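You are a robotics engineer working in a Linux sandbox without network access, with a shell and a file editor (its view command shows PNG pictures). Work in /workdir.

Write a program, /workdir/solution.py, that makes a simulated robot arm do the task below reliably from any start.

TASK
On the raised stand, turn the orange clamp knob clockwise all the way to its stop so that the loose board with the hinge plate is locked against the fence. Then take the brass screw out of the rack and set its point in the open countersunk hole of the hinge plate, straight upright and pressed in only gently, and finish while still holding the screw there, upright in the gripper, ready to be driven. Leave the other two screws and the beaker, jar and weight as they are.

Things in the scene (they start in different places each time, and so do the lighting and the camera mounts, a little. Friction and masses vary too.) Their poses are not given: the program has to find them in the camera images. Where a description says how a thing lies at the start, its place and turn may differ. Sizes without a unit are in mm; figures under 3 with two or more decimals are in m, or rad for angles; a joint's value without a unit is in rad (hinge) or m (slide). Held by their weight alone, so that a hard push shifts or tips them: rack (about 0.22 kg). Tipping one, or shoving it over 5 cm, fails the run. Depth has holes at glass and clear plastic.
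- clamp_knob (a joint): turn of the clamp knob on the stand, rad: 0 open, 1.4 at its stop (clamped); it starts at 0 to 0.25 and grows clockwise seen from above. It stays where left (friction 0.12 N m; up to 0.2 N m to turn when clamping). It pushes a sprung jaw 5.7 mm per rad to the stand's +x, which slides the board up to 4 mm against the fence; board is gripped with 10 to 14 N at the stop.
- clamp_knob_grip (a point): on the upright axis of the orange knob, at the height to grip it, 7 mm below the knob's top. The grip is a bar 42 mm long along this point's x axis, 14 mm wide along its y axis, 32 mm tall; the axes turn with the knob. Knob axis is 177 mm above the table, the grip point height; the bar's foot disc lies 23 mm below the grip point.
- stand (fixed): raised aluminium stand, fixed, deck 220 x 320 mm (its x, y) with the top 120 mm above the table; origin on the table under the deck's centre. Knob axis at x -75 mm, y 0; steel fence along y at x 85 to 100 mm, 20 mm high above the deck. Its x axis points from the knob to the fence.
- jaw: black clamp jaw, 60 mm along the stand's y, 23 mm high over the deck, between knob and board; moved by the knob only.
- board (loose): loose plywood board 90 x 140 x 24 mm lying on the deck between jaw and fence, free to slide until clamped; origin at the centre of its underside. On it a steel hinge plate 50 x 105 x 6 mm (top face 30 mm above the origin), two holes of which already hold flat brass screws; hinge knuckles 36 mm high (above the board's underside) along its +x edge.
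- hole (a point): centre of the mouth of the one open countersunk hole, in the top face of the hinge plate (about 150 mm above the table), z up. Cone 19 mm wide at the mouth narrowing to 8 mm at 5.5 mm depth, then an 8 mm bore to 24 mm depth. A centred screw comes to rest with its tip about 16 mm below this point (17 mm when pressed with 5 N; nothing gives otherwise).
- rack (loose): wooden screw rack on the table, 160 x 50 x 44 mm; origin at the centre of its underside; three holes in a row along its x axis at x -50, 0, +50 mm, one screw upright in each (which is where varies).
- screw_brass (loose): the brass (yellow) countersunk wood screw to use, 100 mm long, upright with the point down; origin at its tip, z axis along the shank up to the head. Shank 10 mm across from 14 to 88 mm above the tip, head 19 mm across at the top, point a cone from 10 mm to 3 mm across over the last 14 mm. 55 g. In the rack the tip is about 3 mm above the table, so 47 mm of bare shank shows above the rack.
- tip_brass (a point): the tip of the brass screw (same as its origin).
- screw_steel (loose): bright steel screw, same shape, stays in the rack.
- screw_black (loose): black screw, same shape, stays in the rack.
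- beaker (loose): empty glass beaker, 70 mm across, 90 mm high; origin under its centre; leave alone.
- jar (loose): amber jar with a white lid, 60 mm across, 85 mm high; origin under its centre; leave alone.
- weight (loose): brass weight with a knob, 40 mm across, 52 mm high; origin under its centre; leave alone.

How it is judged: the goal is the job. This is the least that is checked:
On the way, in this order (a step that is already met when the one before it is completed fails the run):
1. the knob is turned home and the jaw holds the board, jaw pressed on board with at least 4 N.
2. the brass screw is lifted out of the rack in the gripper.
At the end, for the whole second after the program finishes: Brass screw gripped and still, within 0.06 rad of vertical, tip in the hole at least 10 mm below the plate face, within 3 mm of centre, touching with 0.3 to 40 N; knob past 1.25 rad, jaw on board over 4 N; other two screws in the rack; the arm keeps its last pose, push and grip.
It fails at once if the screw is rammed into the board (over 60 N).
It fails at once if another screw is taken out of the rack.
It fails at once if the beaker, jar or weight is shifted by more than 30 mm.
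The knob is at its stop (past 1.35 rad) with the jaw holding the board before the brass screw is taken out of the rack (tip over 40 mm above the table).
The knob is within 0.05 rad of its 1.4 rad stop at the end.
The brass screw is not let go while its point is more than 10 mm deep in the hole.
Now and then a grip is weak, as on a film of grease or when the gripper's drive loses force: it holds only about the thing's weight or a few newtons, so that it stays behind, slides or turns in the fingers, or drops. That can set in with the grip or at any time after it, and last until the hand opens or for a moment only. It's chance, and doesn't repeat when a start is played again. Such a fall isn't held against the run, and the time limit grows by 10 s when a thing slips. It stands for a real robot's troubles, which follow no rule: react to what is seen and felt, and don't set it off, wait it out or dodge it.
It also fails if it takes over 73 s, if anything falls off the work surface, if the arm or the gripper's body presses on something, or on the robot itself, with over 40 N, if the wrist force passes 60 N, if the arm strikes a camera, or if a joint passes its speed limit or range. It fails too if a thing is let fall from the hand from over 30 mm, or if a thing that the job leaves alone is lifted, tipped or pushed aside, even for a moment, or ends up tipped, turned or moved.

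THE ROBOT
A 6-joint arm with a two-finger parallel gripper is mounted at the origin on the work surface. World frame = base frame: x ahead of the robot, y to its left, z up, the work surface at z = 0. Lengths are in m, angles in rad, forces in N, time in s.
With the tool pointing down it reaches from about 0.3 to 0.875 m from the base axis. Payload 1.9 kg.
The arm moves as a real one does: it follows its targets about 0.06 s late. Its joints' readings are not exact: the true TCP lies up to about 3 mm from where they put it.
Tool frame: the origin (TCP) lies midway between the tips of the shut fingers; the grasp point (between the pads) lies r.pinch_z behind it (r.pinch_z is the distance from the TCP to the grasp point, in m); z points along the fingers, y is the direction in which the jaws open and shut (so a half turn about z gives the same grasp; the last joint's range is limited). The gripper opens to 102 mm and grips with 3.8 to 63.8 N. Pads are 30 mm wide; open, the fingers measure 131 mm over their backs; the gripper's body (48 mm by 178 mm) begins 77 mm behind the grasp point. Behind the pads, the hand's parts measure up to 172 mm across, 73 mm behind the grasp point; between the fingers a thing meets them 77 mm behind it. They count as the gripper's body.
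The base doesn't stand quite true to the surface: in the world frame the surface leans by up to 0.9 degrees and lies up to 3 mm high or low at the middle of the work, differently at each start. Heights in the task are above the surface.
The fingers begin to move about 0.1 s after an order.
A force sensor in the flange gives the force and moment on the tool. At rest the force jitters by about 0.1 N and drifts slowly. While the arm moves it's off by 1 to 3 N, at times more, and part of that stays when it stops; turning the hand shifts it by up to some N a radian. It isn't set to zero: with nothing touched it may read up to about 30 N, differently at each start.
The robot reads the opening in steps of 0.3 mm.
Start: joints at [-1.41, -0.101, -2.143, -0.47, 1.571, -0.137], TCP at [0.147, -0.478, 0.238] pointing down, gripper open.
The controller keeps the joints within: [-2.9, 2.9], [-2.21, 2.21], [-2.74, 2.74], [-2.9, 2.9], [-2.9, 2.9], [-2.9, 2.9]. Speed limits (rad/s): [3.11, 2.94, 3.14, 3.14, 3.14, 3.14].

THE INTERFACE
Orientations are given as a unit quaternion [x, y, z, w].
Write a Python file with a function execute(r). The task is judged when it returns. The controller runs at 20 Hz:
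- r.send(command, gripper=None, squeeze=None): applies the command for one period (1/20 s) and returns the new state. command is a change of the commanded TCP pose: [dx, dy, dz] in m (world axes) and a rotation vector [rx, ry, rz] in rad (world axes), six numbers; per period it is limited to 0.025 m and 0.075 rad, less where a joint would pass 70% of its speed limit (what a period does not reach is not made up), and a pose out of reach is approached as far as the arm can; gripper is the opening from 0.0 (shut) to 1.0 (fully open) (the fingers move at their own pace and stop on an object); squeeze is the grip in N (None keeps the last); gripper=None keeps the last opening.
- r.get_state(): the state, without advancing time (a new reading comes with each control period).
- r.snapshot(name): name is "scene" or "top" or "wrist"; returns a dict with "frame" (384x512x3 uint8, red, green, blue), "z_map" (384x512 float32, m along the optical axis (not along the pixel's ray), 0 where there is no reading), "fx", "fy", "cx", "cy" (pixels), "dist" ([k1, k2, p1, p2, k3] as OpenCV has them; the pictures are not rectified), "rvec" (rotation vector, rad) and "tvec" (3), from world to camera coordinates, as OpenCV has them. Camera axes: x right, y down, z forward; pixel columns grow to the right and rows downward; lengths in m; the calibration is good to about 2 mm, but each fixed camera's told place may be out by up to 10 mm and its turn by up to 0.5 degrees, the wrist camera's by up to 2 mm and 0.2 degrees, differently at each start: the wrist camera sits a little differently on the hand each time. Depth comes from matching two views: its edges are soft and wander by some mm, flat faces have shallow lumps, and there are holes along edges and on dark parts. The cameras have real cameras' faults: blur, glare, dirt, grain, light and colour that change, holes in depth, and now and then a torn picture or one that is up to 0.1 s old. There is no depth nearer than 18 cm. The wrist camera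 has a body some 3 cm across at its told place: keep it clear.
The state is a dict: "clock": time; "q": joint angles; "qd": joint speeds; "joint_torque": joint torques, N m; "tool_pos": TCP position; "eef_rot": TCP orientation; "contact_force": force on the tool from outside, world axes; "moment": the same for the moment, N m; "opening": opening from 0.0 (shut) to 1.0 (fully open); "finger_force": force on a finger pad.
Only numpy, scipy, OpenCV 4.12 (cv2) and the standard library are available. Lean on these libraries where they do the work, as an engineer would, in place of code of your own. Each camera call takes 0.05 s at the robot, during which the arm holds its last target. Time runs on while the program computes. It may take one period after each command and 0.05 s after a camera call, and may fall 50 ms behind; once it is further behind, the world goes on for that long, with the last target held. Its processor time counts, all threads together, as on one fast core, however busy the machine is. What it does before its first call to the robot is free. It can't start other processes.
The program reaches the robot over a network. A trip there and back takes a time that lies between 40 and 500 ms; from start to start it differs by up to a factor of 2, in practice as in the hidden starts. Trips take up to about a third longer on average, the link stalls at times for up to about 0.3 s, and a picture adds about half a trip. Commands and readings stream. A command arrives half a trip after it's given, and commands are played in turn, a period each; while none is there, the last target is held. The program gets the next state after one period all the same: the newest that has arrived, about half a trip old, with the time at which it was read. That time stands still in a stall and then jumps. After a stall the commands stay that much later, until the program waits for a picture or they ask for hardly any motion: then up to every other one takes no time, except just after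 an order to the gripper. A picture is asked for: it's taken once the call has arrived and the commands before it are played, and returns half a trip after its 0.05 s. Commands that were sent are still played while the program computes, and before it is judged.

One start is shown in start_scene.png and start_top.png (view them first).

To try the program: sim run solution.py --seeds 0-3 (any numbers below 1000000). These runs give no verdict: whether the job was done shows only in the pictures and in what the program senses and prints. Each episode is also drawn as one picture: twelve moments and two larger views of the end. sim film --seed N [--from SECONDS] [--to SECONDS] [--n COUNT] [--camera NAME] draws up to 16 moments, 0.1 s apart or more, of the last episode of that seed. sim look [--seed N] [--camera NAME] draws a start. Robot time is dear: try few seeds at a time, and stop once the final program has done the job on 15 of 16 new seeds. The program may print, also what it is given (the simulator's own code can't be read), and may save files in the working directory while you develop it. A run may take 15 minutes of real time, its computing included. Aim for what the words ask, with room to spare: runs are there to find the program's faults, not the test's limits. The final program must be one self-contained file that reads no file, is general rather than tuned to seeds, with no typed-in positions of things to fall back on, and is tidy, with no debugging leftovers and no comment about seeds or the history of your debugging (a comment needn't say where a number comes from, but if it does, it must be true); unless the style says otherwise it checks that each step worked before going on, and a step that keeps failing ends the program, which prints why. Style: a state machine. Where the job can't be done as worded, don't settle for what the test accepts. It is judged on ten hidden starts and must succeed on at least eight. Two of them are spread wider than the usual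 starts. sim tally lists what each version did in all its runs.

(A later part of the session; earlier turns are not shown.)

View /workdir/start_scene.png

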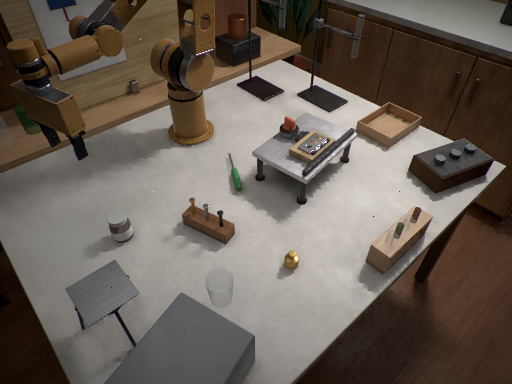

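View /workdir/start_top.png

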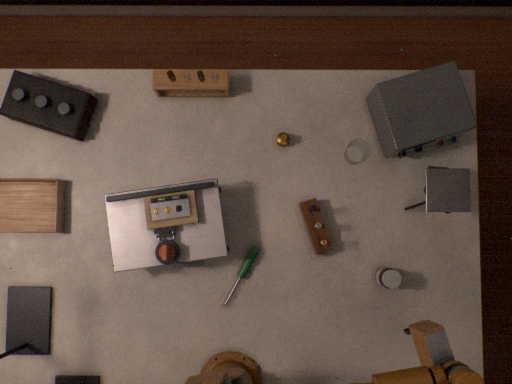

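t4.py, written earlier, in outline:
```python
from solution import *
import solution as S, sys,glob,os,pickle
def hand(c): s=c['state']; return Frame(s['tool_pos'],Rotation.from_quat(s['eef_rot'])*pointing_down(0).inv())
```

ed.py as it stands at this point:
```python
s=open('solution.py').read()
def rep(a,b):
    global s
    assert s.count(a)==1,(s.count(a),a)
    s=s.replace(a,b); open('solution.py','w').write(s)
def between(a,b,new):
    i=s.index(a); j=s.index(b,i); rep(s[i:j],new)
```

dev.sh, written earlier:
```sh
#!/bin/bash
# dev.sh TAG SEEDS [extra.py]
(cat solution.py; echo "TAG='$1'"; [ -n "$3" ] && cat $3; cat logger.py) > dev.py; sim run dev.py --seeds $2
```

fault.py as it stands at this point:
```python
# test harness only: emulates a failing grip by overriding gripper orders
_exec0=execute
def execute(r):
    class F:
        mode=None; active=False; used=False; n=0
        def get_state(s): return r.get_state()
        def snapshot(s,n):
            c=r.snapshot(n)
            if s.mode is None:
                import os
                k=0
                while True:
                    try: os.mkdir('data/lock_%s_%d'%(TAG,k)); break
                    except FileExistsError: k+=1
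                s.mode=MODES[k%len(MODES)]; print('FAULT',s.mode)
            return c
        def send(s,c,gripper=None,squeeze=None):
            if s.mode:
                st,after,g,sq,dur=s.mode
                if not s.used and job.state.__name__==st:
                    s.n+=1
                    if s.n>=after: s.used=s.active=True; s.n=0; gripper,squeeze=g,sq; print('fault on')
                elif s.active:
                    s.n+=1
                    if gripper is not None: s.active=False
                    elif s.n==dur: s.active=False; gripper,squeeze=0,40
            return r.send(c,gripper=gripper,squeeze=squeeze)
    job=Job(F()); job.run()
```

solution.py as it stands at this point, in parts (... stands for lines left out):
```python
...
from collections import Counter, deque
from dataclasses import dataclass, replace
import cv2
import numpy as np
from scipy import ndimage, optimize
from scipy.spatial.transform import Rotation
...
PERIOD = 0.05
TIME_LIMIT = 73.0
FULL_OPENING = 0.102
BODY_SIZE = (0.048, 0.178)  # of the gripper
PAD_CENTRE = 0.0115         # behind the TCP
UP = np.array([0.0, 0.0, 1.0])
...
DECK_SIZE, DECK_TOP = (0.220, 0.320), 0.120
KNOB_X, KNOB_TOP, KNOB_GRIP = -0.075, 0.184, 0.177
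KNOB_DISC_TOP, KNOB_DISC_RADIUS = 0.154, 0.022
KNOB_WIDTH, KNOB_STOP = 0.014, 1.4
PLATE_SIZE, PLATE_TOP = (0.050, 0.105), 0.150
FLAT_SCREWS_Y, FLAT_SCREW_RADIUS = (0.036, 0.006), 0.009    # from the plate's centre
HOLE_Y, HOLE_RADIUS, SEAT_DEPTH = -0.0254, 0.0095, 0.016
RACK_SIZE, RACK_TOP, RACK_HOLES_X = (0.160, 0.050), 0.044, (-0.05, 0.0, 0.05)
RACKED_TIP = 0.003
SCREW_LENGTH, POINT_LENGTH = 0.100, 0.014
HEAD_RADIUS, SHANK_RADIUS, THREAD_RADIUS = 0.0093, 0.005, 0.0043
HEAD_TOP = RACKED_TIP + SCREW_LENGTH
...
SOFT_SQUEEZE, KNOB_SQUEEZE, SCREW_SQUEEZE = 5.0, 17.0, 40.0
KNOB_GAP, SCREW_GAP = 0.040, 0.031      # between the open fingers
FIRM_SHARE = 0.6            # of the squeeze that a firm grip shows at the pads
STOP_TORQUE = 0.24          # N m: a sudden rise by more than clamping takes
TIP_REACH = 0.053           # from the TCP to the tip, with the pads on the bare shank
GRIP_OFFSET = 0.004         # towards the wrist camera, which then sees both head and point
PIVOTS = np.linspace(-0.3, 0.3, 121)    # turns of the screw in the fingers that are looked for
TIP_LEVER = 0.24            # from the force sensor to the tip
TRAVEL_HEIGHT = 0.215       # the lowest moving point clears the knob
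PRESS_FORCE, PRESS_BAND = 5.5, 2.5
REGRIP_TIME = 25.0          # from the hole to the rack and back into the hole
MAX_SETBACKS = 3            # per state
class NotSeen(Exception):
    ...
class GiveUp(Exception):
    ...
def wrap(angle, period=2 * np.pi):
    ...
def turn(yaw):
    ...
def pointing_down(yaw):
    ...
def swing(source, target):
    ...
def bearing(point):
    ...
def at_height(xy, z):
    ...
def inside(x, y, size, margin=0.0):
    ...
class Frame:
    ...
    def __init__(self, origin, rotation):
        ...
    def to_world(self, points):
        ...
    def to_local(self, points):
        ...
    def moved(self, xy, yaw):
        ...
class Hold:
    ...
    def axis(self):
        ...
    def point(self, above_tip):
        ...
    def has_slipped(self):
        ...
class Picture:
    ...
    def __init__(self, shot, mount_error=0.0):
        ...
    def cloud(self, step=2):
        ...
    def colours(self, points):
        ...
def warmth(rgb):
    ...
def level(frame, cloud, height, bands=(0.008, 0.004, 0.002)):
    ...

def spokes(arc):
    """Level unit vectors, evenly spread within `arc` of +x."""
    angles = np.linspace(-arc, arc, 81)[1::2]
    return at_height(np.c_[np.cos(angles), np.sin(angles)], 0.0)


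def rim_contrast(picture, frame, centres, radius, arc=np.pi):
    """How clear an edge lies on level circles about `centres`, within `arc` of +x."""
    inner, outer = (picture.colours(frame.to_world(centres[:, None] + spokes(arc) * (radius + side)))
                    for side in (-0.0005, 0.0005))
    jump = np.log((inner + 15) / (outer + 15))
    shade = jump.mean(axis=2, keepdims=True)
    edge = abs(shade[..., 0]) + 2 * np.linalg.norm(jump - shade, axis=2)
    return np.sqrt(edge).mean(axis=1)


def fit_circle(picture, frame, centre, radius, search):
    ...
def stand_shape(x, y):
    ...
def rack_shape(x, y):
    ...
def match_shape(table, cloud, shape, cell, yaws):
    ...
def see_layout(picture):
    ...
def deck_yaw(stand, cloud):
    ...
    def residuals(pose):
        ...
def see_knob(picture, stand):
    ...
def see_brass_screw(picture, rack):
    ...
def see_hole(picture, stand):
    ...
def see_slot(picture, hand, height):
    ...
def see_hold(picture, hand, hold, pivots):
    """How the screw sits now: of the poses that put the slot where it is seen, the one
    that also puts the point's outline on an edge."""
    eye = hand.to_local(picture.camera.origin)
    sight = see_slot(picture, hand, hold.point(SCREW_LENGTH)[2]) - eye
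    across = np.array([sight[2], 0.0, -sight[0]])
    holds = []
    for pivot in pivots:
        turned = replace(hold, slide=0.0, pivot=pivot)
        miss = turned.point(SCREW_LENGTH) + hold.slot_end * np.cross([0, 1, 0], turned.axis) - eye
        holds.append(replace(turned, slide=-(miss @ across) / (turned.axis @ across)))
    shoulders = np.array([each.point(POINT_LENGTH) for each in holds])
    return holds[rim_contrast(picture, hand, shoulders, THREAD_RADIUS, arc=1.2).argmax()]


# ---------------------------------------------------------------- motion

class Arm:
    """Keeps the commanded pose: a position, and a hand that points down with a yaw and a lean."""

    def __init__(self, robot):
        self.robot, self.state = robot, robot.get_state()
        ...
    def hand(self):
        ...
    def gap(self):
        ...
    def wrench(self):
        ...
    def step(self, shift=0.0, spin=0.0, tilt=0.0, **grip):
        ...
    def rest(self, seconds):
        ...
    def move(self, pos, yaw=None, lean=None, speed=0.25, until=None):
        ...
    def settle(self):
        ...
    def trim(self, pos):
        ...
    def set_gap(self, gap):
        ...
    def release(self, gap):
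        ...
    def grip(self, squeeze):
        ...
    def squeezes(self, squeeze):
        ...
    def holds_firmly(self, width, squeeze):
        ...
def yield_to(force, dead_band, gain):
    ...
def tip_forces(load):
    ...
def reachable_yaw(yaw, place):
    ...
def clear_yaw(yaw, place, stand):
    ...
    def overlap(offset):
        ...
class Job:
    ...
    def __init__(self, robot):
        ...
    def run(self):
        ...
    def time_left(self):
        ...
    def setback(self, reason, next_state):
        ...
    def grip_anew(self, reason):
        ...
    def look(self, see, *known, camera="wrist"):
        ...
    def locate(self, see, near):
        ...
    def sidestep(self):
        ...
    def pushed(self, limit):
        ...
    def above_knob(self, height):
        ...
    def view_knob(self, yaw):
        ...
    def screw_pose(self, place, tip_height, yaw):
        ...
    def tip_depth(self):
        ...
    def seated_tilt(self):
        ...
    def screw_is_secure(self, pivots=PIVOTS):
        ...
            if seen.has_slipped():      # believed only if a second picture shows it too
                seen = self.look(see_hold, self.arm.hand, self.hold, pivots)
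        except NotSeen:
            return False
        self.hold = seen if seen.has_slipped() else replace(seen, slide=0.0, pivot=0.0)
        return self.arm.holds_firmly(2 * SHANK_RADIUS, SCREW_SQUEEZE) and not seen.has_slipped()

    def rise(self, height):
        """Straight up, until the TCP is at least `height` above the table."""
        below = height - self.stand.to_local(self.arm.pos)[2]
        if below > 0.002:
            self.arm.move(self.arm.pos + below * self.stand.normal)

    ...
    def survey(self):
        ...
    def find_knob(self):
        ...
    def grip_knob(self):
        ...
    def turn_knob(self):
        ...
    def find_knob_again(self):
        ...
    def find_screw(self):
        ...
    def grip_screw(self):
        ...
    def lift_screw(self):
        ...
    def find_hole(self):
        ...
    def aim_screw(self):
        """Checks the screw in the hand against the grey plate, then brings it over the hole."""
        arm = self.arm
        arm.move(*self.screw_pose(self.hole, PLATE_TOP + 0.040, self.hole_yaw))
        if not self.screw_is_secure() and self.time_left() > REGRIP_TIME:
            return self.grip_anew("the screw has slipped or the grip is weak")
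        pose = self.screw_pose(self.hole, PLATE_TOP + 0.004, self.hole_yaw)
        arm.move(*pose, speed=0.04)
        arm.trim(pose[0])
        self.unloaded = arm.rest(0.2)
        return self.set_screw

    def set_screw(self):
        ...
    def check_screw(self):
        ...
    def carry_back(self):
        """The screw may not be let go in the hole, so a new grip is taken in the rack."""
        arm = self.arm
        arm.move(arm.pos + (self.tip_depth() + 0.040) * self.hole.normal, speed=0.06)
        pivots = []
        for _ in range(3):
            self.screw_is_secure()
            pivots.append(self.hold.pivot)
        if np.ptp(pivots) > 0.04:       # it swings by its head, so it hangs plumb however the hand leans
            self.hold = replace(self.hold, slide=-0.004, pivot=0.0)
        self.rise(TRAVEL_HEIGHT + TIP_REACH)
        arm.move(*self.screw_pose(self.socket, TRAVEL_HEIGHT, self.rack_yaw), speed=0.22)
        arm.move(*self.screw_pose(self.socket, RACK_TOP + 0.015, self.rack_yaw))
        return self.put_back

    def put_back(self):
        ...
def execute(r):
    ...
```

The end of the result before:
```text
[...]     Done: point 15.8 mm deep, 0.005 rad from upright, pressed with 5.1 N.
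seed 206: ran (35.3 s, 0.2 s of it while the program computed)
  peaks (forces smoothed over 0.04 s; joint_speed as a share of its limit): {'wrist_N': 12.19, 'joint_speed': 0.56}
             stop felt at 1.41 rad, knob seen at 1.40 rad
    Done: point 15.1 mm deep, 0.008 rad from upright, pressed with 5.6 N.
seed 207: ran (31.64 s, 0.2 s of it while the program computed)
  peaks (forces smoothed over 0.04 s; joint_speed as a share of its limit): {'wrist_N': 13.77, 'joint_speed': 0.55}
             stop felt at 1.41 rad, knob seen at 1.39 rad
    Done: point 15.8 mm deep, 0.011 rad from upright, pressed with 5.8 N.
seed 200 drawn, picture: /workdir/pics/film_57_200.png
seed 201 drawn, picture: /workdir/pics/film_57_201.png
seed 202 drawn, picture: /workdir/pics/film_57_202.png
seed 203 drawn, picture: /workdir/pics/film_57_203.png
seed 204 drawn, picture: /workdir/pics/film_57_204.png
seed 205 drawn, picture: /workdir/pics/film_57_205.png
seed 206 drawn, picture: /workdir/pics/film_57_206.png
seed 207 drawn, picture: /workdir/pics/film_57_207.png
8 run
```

```bash
cd /workdir; sim film --seed 202 --from 21 --to 32.5 --n 16 --camera wrist; cp $(ls -t pics/part* | head -1) w.png; sim film --seed 202 --from 21 --to 32.5 --n 16 --camera scene; cp $(ls -t pics/part* | head -1) s.png
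```

View /workdir/w.png

View /workdir/s.png

View /workdir/pics/film_57_202.png

```text
picture: /workdir/pics/part_1_202.png
picture: /workdir/pics/part_2_202.png
```

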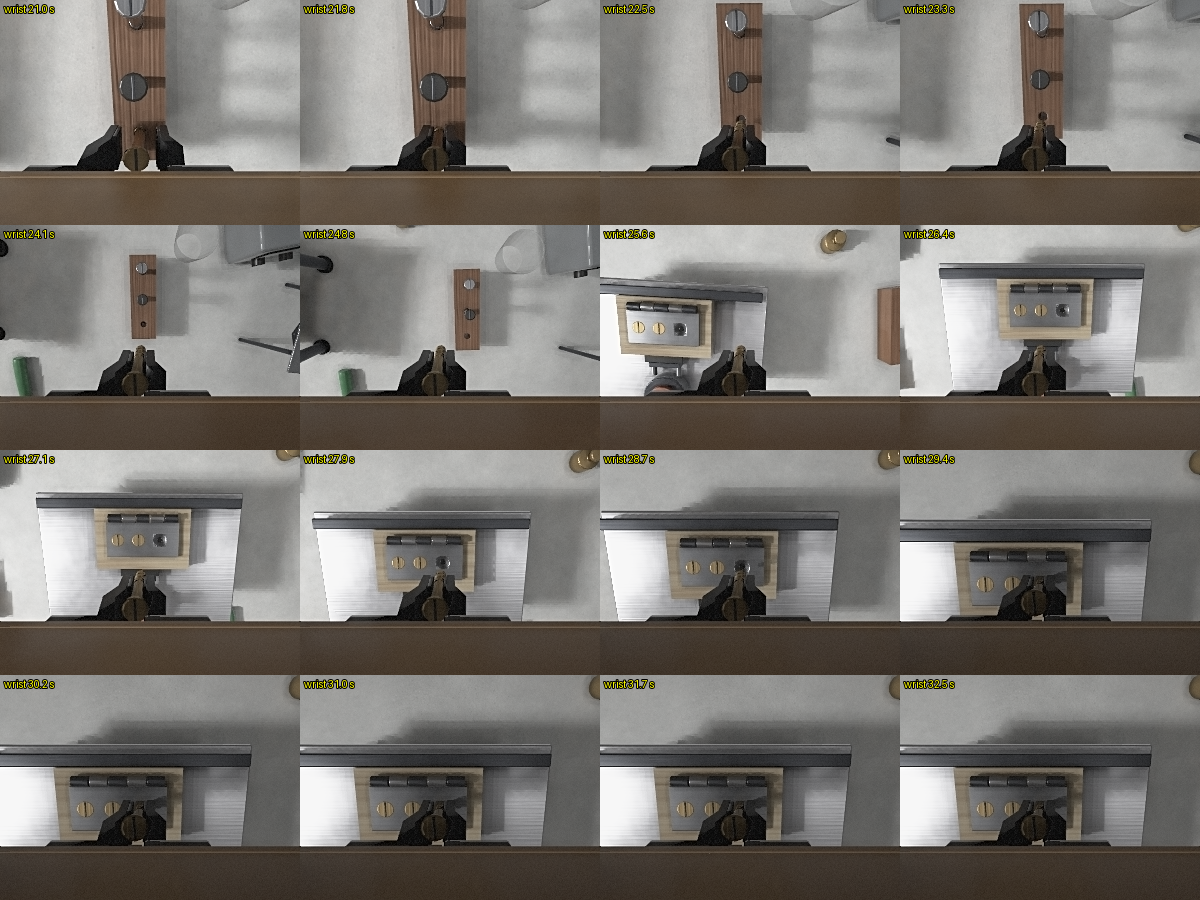

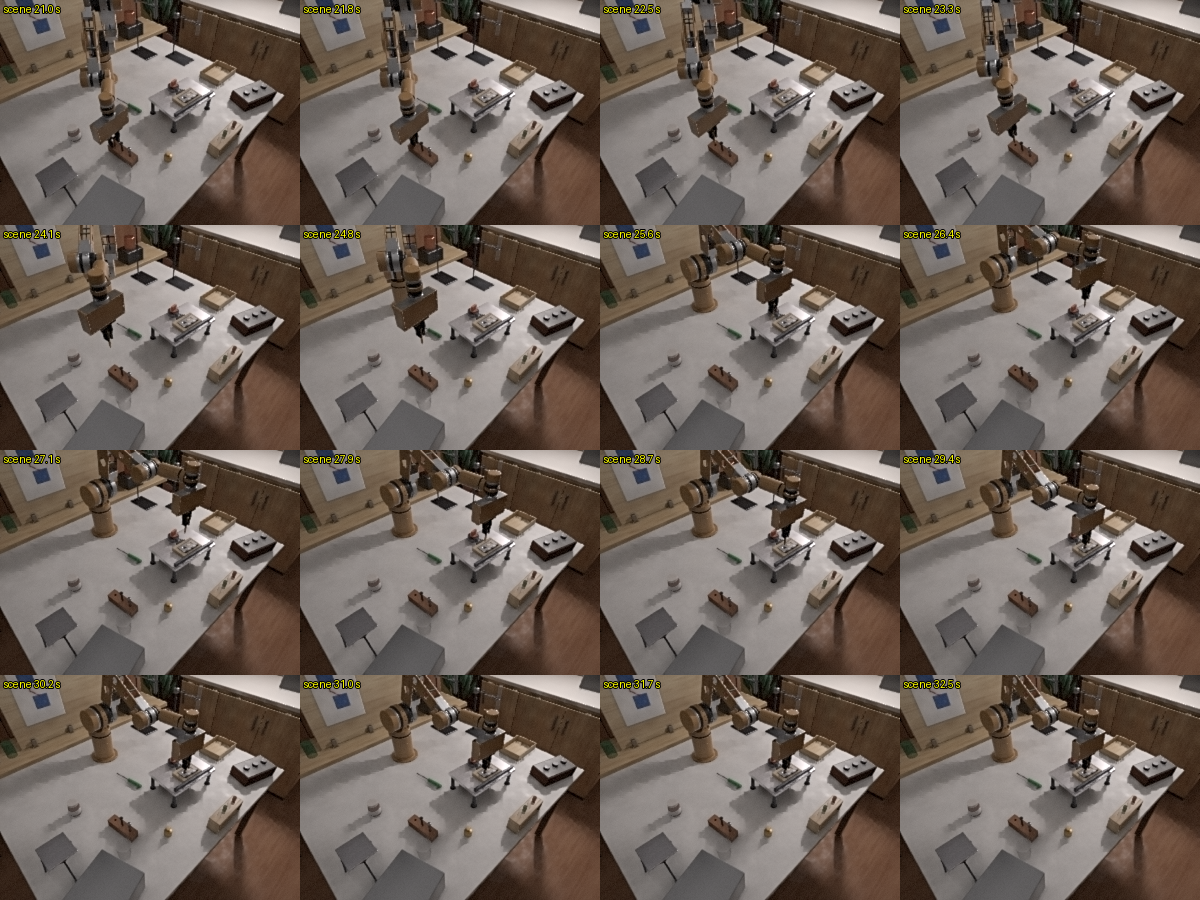

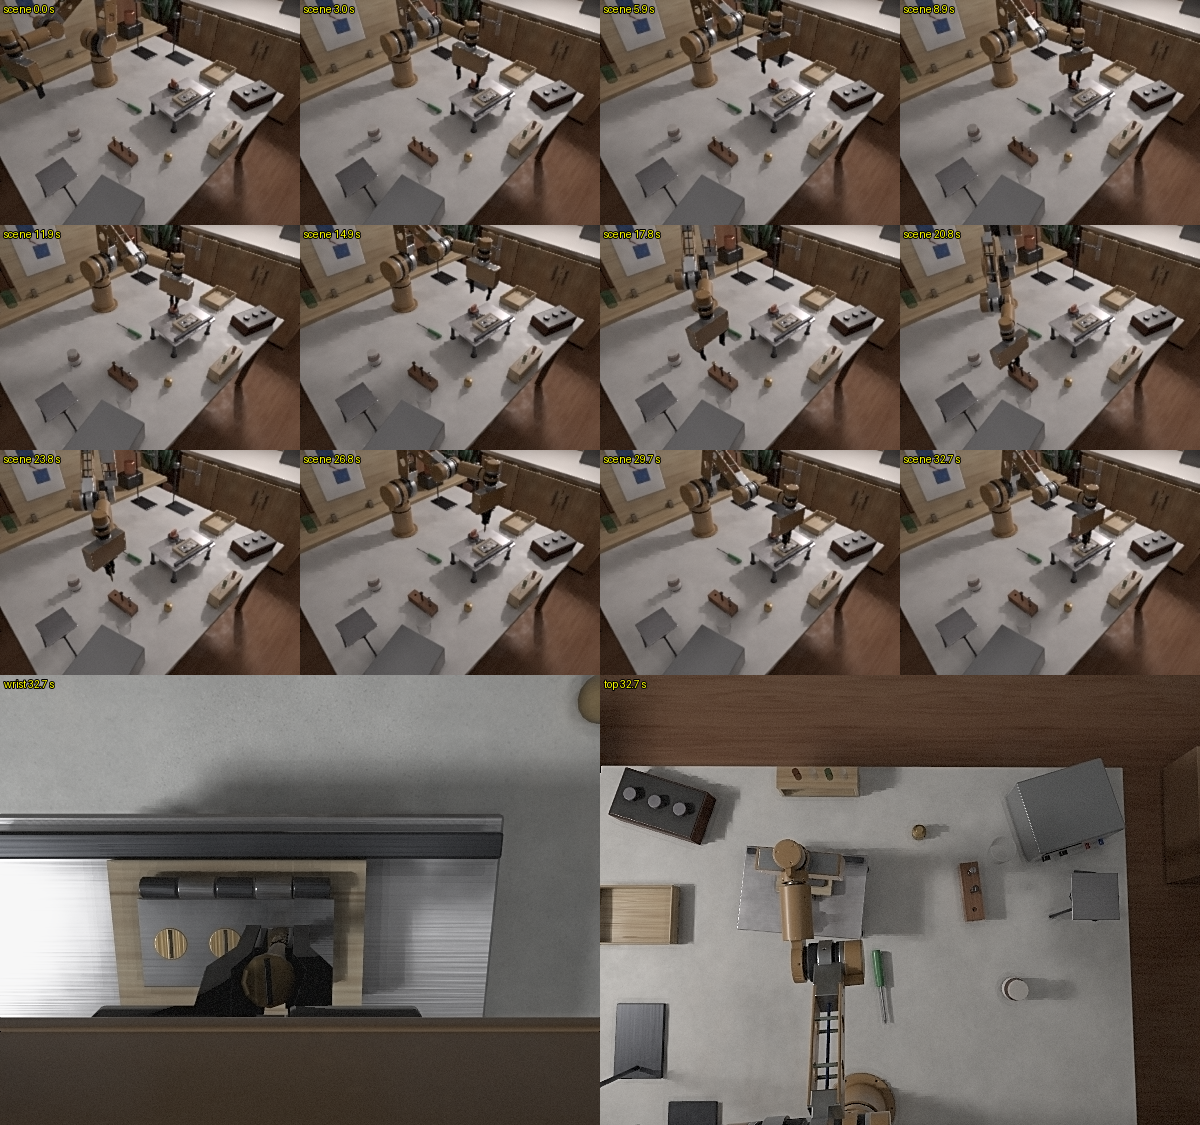

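```bash
cd /workdir; cat > stop.py <<'E'
_sh=see_hold
def see_hold(*a):
    h=_sh(*a); print(h); return h
Job.carry_back=lambda s:None
E
./dev.sh f 202 stop.py | tail -12; cat > t7.py <<'E'
from t4 import *
log,p,m=prep(glob.glob('data/f_*')[0]); rows=[]
for c in [c for c in p if c['state']['opening']<.12][:7]:
    P,H=Picture(c,m),hand(c); print(see_slot(P,H,.047)*1e3)
    g=at_height(np.dstack(np.mgrid[150:-50:-1,50:-50:-1])*.00025,.047); rgb=P.colours(H.to_world(g))
    o=[rgb*2]
    for w in (np.log(rgb[...,0]+15)+warmth(rgb),2*warmth(rgb)):
        bh=cv2.morphologyEx(cv2.GaussianBlur(w,(0,0),1),cv2.MORPH_BLACKHAT,cv2.getStructuringElement(cv2.MORPH_ELLIPSE,(17,17))); o.append(np.dstack([bh*300]*3))
    rows.append(np.vstack(o))
cv2.imwrite('m.png',cv2.resize(np.uint8(np.clip(np.hstack(rows),0,255))[...,::-1],None,fx=2,fy=2))
E
python3 t7.py
```

View /workdir/m.png

```text
     19.3 s  grip_screw
     21.6 s  lift_screw
    Hold(x=np.float64(0.00399159278128645), slot_end=np.float64(0.00750840721871355), slide=np.float64(-0.0005676732364881537), pivot=0.0)
     22.9 s  find_hole
     26.6 s  aim_screw
    Hold(x=np.float64(0.00399159278128645), slot_end=np.float64(0.00750840721871355), slide=np.float64(0.06697444319171413), pivot=np.float64(0.2700000000000001))
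    Hold(x=np.float64(0.00399159278128645), slot_end=np.float64(0.00750840721871355), slide=np.float64(0.07058344783401002), pivot=np.float64(0.2750000000000001))
             the screw has slipped or the grip is weak
     27.9 s  <lambda>
    LOG data/f_108708.pkl
seed 202 drawn, picture: /workdir/pics/film_58_202.png
1 run
[11.5  0.5 47. ]
[11.5  0.5 47. ]
[11.5  0.5 47. ]
[11.5  0.5 47. ]
[11.5  0.5 47. ]
[11.2  0.5 47. ]
```

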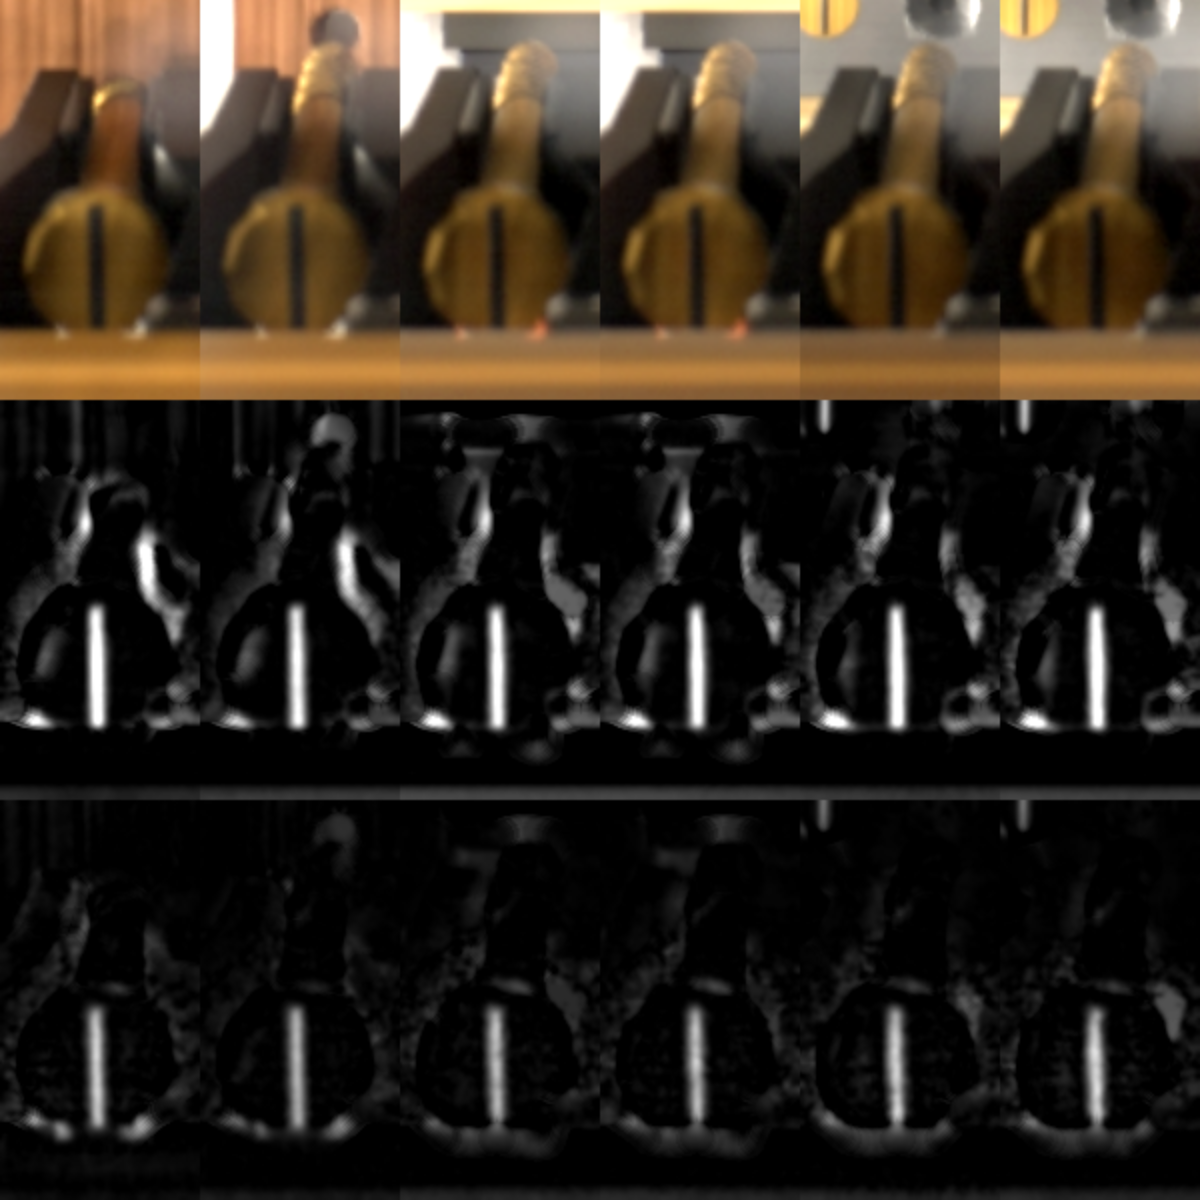

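```bash
cd /workdir; python3 - <<'E'
from ed import *
between("    shoulders = np.array","# ---------------------------------------------------------------- motion",'''    holds = [each for each in holds if -0.015 < each.slide < 0.025]
    if not holds:
        raise NotSeen("the screw is far out of place in the fingers")
    shoulders = np.array([each.point(POINT_LENGTH) for each in holds])
    inner, outer = rim_colours(picture, hand, shoulders, THREAD_RADIUS, 0.001, arc=1.2)
    return holds[(warmth(inner) - warmth(outer)).mean(axis=1).argmax()]


''')
rep("that also puts the point's outline on an edge.","that also puts the point's outline where brass meets grey.")
between("def rim_contrast","    jump = ",'''def rim_colours(picture, frame, centres, radius, margin, arc=np.pi):
    """Colours `margin` inside and outside level circles about `centres`, within `arc` of +x."""
    return [picture.colours(frame.to_world(centres[:, None] + spokes(arc) * (radius + side)))
            for side in (-margin, margin)]


def rim_contrast(picture, frame, centres, radius):
    """How clear an edge lies on level circles about `centres`."""
    inner, outer = rim_colours(picture, frame, centres, radius, 0.0005)
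''')
rep("        arm.move(arm.pos + (self.tip_depth() + 0.040) * self.hole.normal, speed=0.06)\n","        self.rise(PLATE_TOP + 0.040 + TIP_REACH, speed=0.06)\n")
rep("def rise(self, height):","def rise(self, height, speed=0.25):")
rep("below * self.stand.normal)","below * self.stand.normal, speed=speed)")
rep('''        arm.move(*pose, speed=0.04)
''','''        if not arm.move(*pose, speed=0.04, until=self.pushed(8.0)):
            return self.setback("the point met something above the hole", self.find_hole)
''')
rep('''        arm.move(*self.screw_pose(self.socket, RACK_TOP + 0.015, self.rack_yaw))
''','''        if not arm.move(*self.screw_pose(self.socket, RACK_TOP + 0.020, self.rack_yaw), until=self.pushed(10.0)):
            raise GiveUp("the screw met something above the rack")
''')
rep('''        arm.move(*self.screw_pose(self.hole, PLATE_TOP + 0.040, self.hole_yaw))
''','''        if not arm.move(*self.screw_pose(self.hole, PLATE_TOP + 0.040, self.hole_yaw), until=self.pushed(10.0)):
            return self.setback("the screw met something above the plate", self.find_hole)
''')
E
cat > t8.py <<'E'
from t4 import *
for f in sorted(glob.glob('data/[cdef]_*')):
    log,p,m=prep(f); q=[c for c in p if c['state']['opening']<.12]
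    G=Hold(.004,see_slot(Picture(q[0],m),hand(q[0]),.047)[0]-.004); print('\n',f,end=' ')
    for c in q:
        if .235<c['state']['tool_pos'][2]<.258:
            h=see_hold(Picture(c,m),hand(c),G,PIVOTS); print('(%.1f %.3f%s)'%(h.slide*1e3,h.pivot,'' if c['state']['finger_force']>3 else ' loose'),end=' ')
E
python3 t8.py
(echo "MODES=[('set_screw',45,.105,None,-1)]"; sed 's/if s.mode is None/if n=="top"/' fault.py) > f1.py; ./dev.sh g 202 f1.py
```

```text

 data/c_074482.pkl (0.1 -0.005) 
 data/c_075197.pkl (0.4 0.005) 
 data/c_087529.pkl (-0.9 -0.010) 
 data/c_092589.pkl (0.9 0.010) 
 data/c_094553.pkl (0.0 0.000) 
 data/c_112979.pkl (-0.1 0.005) 
 data/c_113229.pkl (-0.4 -0.005) 
 data/c_123276.pkl (0.6 0.000) 
 data/d_072879.pkl (-3.3 -0.005) 
 data/d_074583.pkl (0.5 0.005) (-3.0 -0.015 loose) (-0.1 0.005) 
 data/d_076841.pkl (0.9 0.010) 
 data/d_080346.pkl (-2.5 0.005) 
 data/d_106343.pkl (-10.9 -0.155 loose) (8.9 0.115 loose) 
 data/e_084317.pkl (-9.3 -0.145 loose) (-7.6 -0.100 loose) (-3.2 -0.020 loose) (5.5 -0.035) 
 data/e_089326.pkl (-0.6 0.000) (0.6 0.000) (0.0 0.000) (0.0 0.000) (-1.2 0.000) 
 data/e_096574.pkl (0.4 0.005) 
 data/e_117703.pkl (-5.6 -0.050 loose) (-2.3 0.000 loose) (-3.2 -0.025 loose) (0.9 0.035 loose) (0.3 0.010) 
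 data/f_108708.pkl (-0.9 -0.010) (-0.3 -0.010) seed 202: ran (56.03 s, 0.22 s of it while the program computed)
  peaks (forces smoothed over 0.04 s; joint_speed as a share of its limit): {'wrist_N': 13.29, 'joint_speed': 0.56}
  printed:
      0.0 s  survey
    FAULT ('set_screw', 45, 0.105, None, -1)
      0.0 s  find_knob
      6.4 s  grip_knob
      9.8 s  turn_knob
             stop felt at 1.41 rad, knob seen at 1.40 rad
     14.4 s  find_screw
     19.3 s  grip_screw
     21.6 s  lift_screw
     22.9 s  find_hole
     26.6 s  aim_screw
     29.8 s  set_screw
    fault on
             the screw gives way in the fingers
     32.2 s  carry_back
     38.1 s  put_back
     40.9 s  grip_screw
     42.3 s  lift_screw
     43.6 s  find_hole
     47.2 s  aim_screw
     50.5 s  set_screw
     53.9 s  check_screw
    Done: point 15.2 mm deep, 0.012 rad from upright, pressed with 5.5 N.
    LOG data/g_108708.pkl
seed 202 drawn, picture: /workdir/pics/film_59_202.png
1 run
```

```bash
cd /workdir; sim run solution.py --seeds 300-307 | grep -v -E '^ +[0-9.]+ s  |printed|drawn' | sed 's/peaks (.*limit)//'
```

```text
seed 300: ran (35.26 s, 0.19 s of it while the program computed)
  : {'wrist_N': 11.79, 'joint_speed': 0.56}
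             stop felt at 1.41 rad, knob seen at 1.40 rad
    Done: point 16.1 mm deep, 0.015 rad from upright, pressed with 5.5 N.
seed 301: ran (35.09 s, 0.16 s of it while the program computed)
  : {'wrist_N': 13.12, 'joint_speed': 0.56}
             stop felt at 1.40 rad, knob seen at 1.39 rad
    Done: point 15.7 mm deep, 0.008 rad from upright, pressed with 5.1 N.
seed 302: ran (36.59 s, 0.17 s of it while the program computed)
  : {'wrist_N': 11.09, 'joint_speed': 0.56}
             stop felt at 1.41 rad, knob seen at 1.41 rad
    Done: point 16.4 mm deep, 0.031 rad from upright, pressed with 5.7 N.
seed 303: ran (36.34 s, 0.19 s of it while the program computed)
  : {'wrist_N': 21.37, 'joint_speed': 0.5}
             stop felt at 1.41 rad, knob seen at 1.40 rad
    Done: point 16.5 mm deep, 0.019 rad from upright, pressed with 5.1 N.
seed 304: ran (38.53 s, 0.17 s of it while the program computed)
  : {'wrist_N': 11.34, 'joint_speed': 0.45}
             stop felt at 1.41 rad, knob seen at 1.41 rad
    Done: point 15.9 mm deep, 0.007 rad from upright, pressed with 5.7 N.
seed 305: ran (38.2 s, 0.17 s of it while the program computed)
  : {'wrist_N': 13.02, 'joint_speed': 0.51}
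             stop felt at 1.41 rad, knob seen at 1.41 rad
    Done: point 16.2 mm deep, 0.010 rad from upright, pressed with 5.5 N.
seed 306: ran (37.66 s, 0.19 s of it while the program computed)
  : {'wrist_N': 16.2, 'joint_speed': 0.56}
             stop felt at 1.40 rad, knob seen at 1.40 rad
             no firm grip on the screw
             no firm grip on the screw
    Done: point 16.5 mm deep, 0.010 rad from upright, pressed with 6.0 N.
seed 307: ran (34.45 s, 0.15 s of it while the program computed)
  : {'wrist_N': 15.72, 'joint_speed': 0.55}
             stop felt at 1.41 rad, knob seen at 1.41 rad
    Done: point 16.3 mm deep, 0.003 rad from upright, pressed with 5.7 N.
8 run
```

```bash
cd /workdir; python3 -c "
import pickle
log,p=pickle.load(open('data/e_084317.pkl','rb'))
print([(round(s['opening']*102,1),round(s['finger_force'],1)) for s in log if 47<s['clock']<48.9])"
sim run solution.py --seeds 308-315 | grep -v -E '^ +[0-9.]+ s  |printed|drawn' | sed 's/peaks (.*limit)//'
python3 -c "
import cv2,numpy as np,glob
im=[cv2.imread(glob.glob(f'pics/film_*_{s}.png')[0])[675:] for s in range(300,316)]
w=[cv2.resize(i[130:360,100:440],(480,325)) for i in im]; t=[cv2.resize(i[50:420,640:1180],(480,329)) for i in im]
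for n,x in(('w',w),('s',t)): cv2.imwrite(n+'.png',np.vstack([np.hstack(x[k:k+4]) for k in range(0,16,4)]))"
```

View /workdir/w.png

View /workdir/s.png

```text
[(31.0, 0.0), (31.0, 0.0), (31.0, 0.0), (31.0, 0.0), (31.0, 0.0), (31.0, 0.0), (31.0, 0.0), (31.0, 0.0), (31.0, 0.0), (24.4, 0.0), (12.5, 0.2), (9.1, 38.8), (9.1, 39.1), (9.1, 39.2), (9.4, 18.2), (9.9, 0.8), (9.9, 2.7), (9.9, 2.2), (9.9, 0.5), (9.9, 1.4), (9.9, 2.0), (16.5, 0.0), (24.6, 0.0), (29.2, 0.0), (30.2, 0.0), (30.7, 0.0), (31.0, 0.0), (31.0, 0.0), (31.0, 0.0), (31.0, 0.0), (31.0, 0.0), (31.0, 0.0), (31.0, 0.0), (31.0, 0.0), (26.2, 0.0), (12.5, 0.0), (9.1, 38.6), (9.1, 38.8)]
seed 308: ran (35.53 s, 0.11 s of it while the program computed)
  : {'wrist_N': 12.12, 'joint_speed': 0.57}
             stop felt at 1.41 rad, knob seen at 1.40 rad
    Done: point 16.4 mm deep, 0.023 rad from upright, pressed with 5.3 N.
seed 309: ran (34.78 s, 0.27 s of it while the program computed)
  : {'wrist_N': 11.47, 'joint_speed': 0.53}
             stop felt at 1.41 rad, knob seen at 1.40 rad
    Done: point 16.1 mm deep, 0.001 rad from upright, pressed with 5.7 N.
seed 310: ran (35.73 s, 0.16 s of it while the program computed)
  : {'wrist_N': 13.21, 'joint_speed': 0.56}
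             stop felt at 1.41 rad, knob seen at 1.39 rad
    Done: point 15.8 mm deep, 0.004 rad from upright, pressed with 5.7 N.
seed 311: ran (35.1 s, 0.07 s of it while the program computed)
  : {'wrist_N': 12.31, 'joint_speed': 0.56}
             stop felt at 1.41 rad, knob seen at 1.43 rad
    Done: point 16.4 mm deep, 0.005 rad from upright, pressed with 5.9 N.
seed 312: ran (54.75 s, 0.18 s of it while the program computed)
  : {'wrist_N': 5.36, 'joint_speed': 0.57}
             stop felt at 1.41 rad, knob seen at 1.41 rad
             no firm grip on the screw
             no firm grip on the screw
             the screw has slipped or the grip is weak
    Done: point 16.4 mm deep, 0.023 rad from upright, pressed with 4.1 N.
seed 313: ran (34.35 s, 0.17 s of it while the program computed)
  : {'wrist_N': 16.36, 'joint_speed': 0.56}
             stop felt at 1.41 rad, knob seen at 1.41 rad
    Done: point 16.5 mm deep, 0.014 rad from upright, pressed with 5.4 N.
seed 314: ran (35.83 s, 0.23 s of it while the program computed)
  : {'wrist_N': 11.94, 'joint_speed': 0.56}
             stop felt at 1.41 rad, knob seen at 1.40 rad
    Done: point 16.5 mm deep, 0.012 rad from upright, pressed with 6.2 N.
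seed 315: ran (34.45 s, 0.08 s of it while the program computed)
  : {'wrist_N': 11.23, 'joint_speed': 0.57}
             stop felt at 1.41 rad, knob seen at 1.39 rad
    Done: point 17.1 mm deep, 0.013 rad from upright, pressed with 5.4 N.
8 run
```

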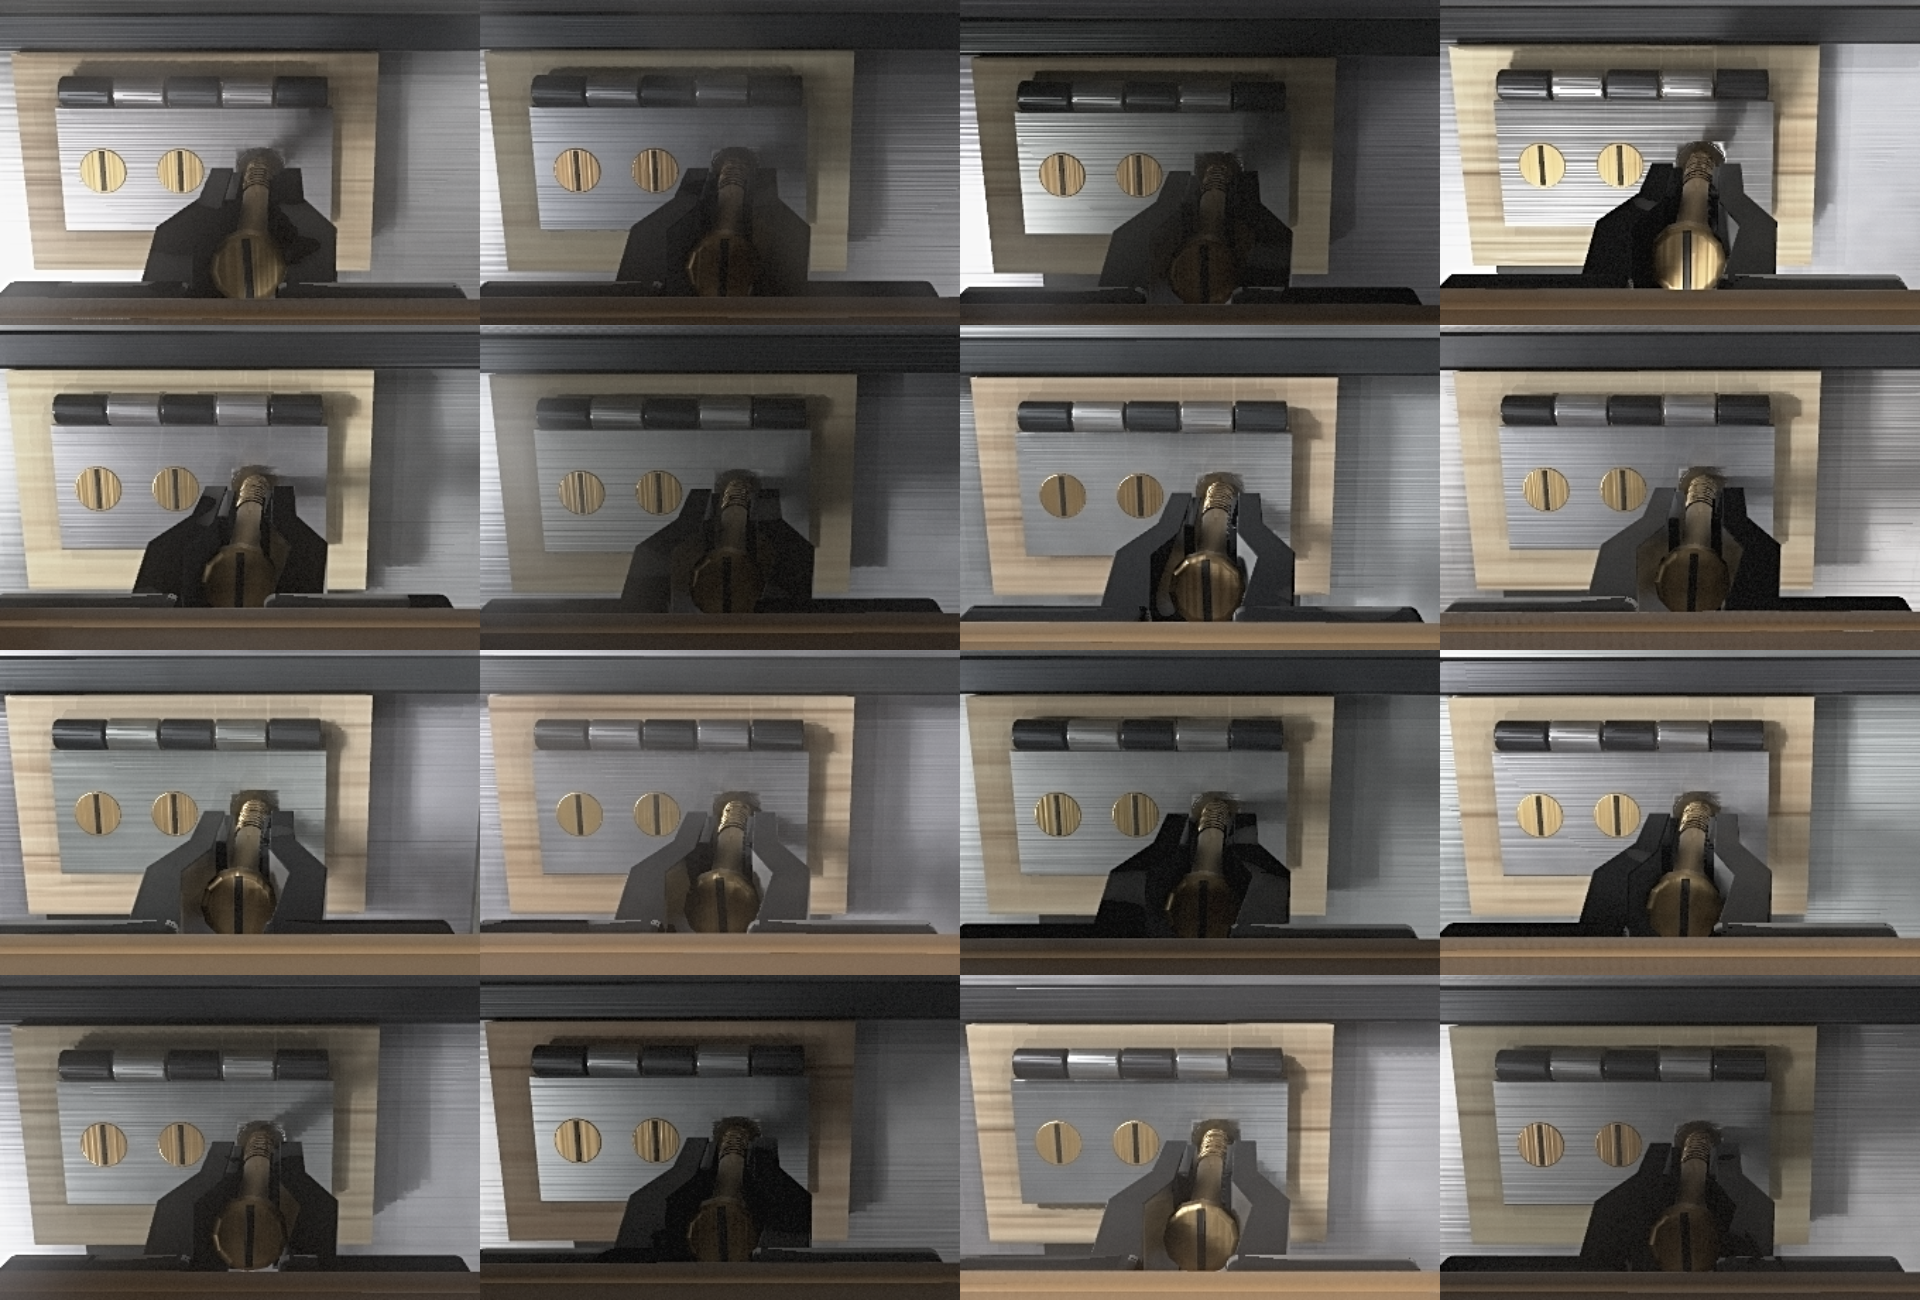

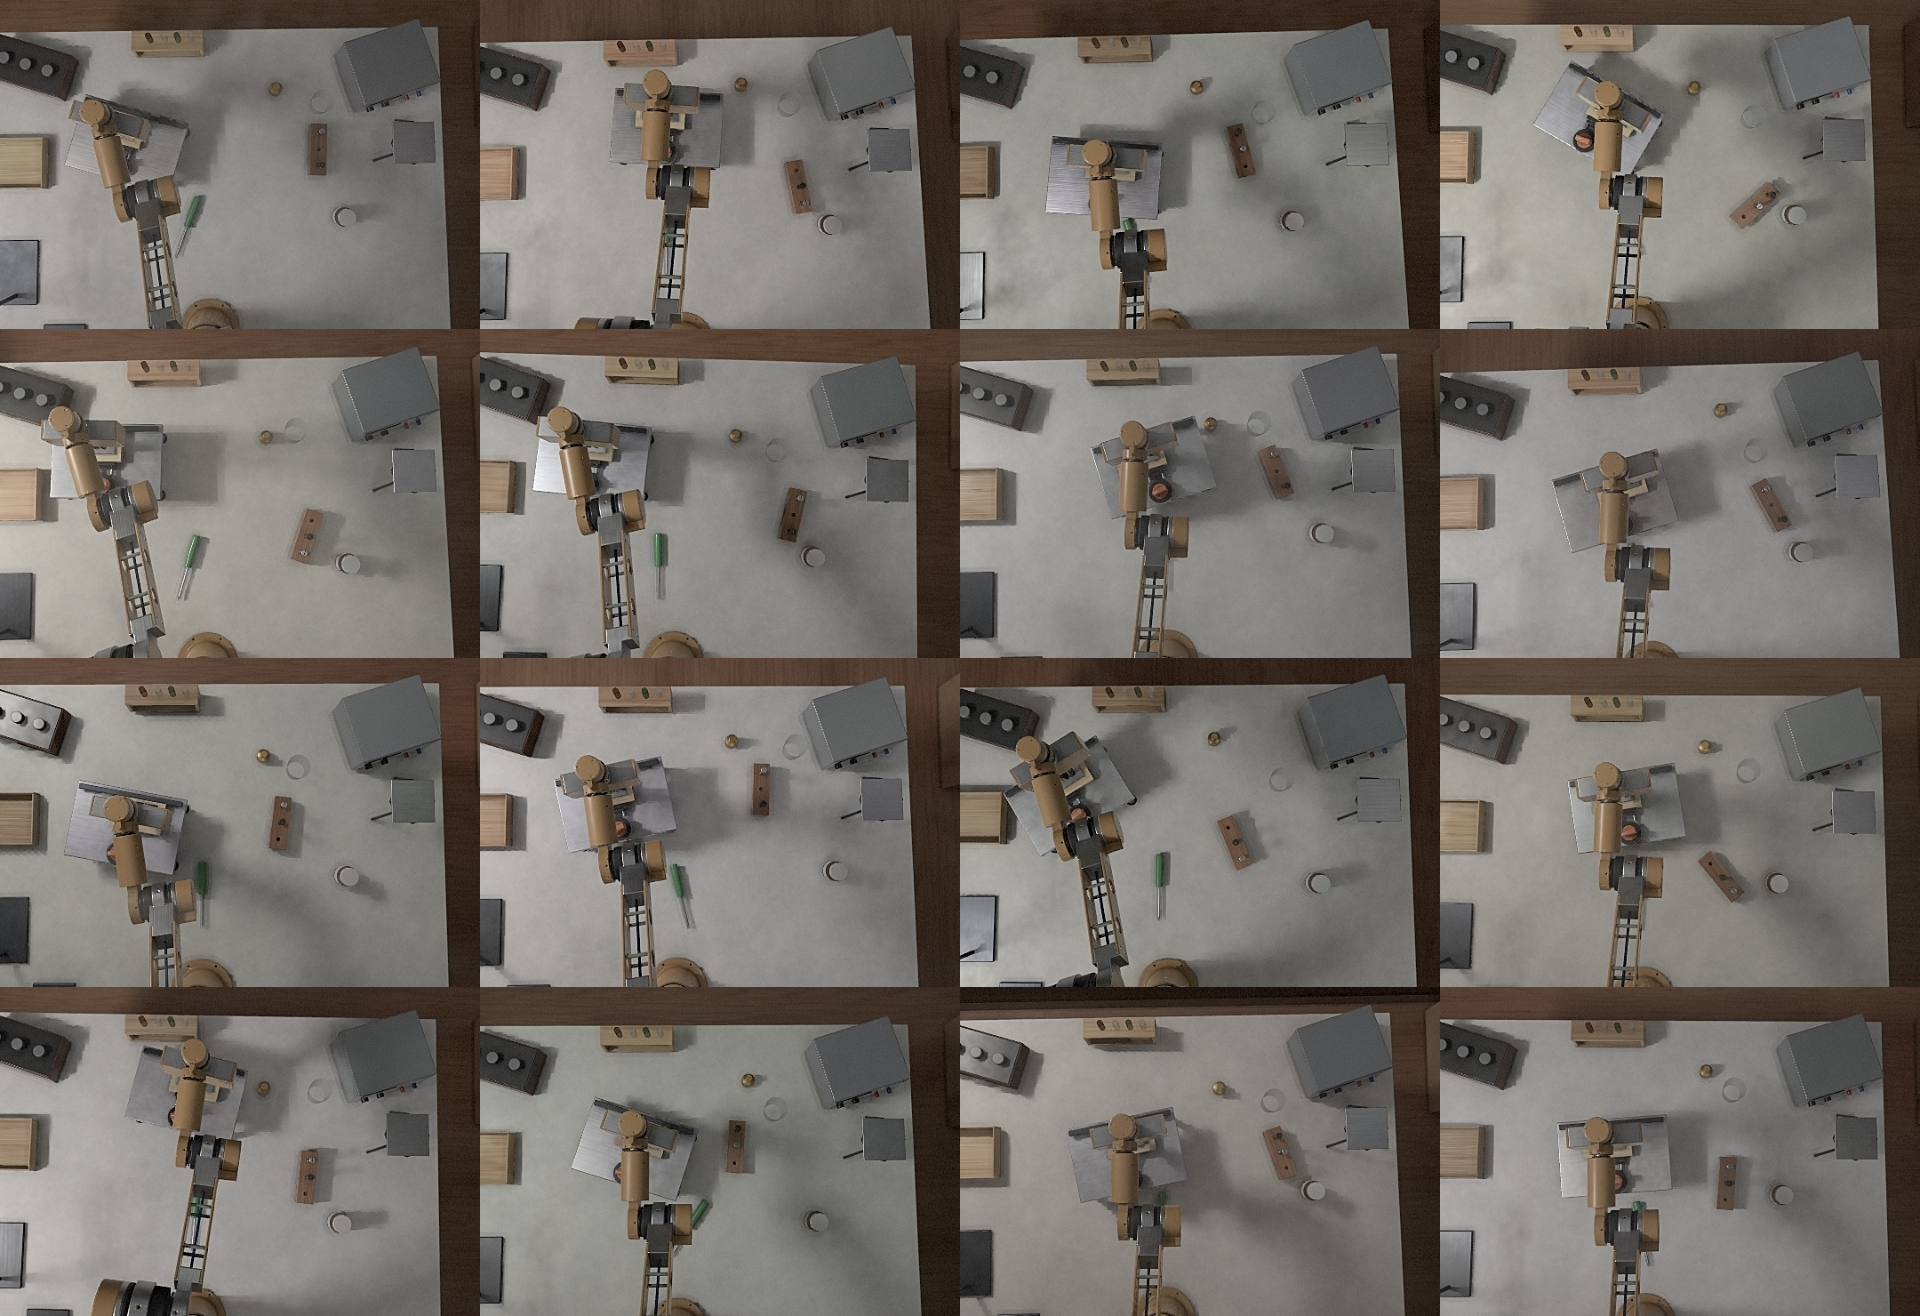

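```bash
cd /workdir; grep -n -i -E "DEV|seed|open\(|pickle|print" solution.py; wc -l solution.py; sim tally | tail -8; mkdir -p scratch; mv $(ls *.py | grep -v '^solution.py$') dev.sh m.png w.png s.png data scratch/; rm -rf __pycache__; ls
```

```text
551:                print(f"{self.arm.state['clock']:5.1f} s  {self.state.__name__}")
556:            print(f"Stopped in {self.state.__name__}: {reason}.")
565:        print(f"         {reason}")
720:        print(f"         stop felt at {stop_angle:.2f} rad, knob seen at {seen_angle:.2f} rad")
838:        print(f"Done: {result}.")
871 solution.py
version 8, dev.py: 8 runs, on seeds 5-12; peak wrist force 22 N, highest fall 0 mm, largest shift of a thing to be left alone 0 mm
version 9, dev.py: 5 runs, on seeds 13-17; peak wrist force 27 N, highest fall 79 mm, largest shift of a thing to be left alone 0 mm
version 10, dev.py: 4 runs, on seeds 18-21; peak wrist force 15 N, highest fall 8 mm, largest shift of a thing to be left alone 0 mm
version 11, solution.py: 8 runs, on seeds 100-107; peak wrist force 13 N, highest fall 0 mm, largest shift of a thing to be left alone 0 mm
version 12, solution.py: 8 runs, on seeds 200-207; peak wrist force 40 N, highest fall 0 mm, largest shift of a thing to be left alone 0 mm
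version 13, dev.py: 1 runs, on seeds 202; peak wrist force 13 N, highest fall 0 mm, largest shift of a thing to be left alone 0 mm
version 14, dev.py: 1 runs, on seeds 202; peak wrist force 13 N, highest fall 0 mm, largest shift of a thing to be left alone 0 mm
version 15, solution.py as it stands: 16 runs, on seeds 300-315; peak wrist force 21 N, highest fall 0 mm, largest shift of a thing to be left alone 0 mm
pics
scratch
solution.py
start_scene.png
start_top.png
```

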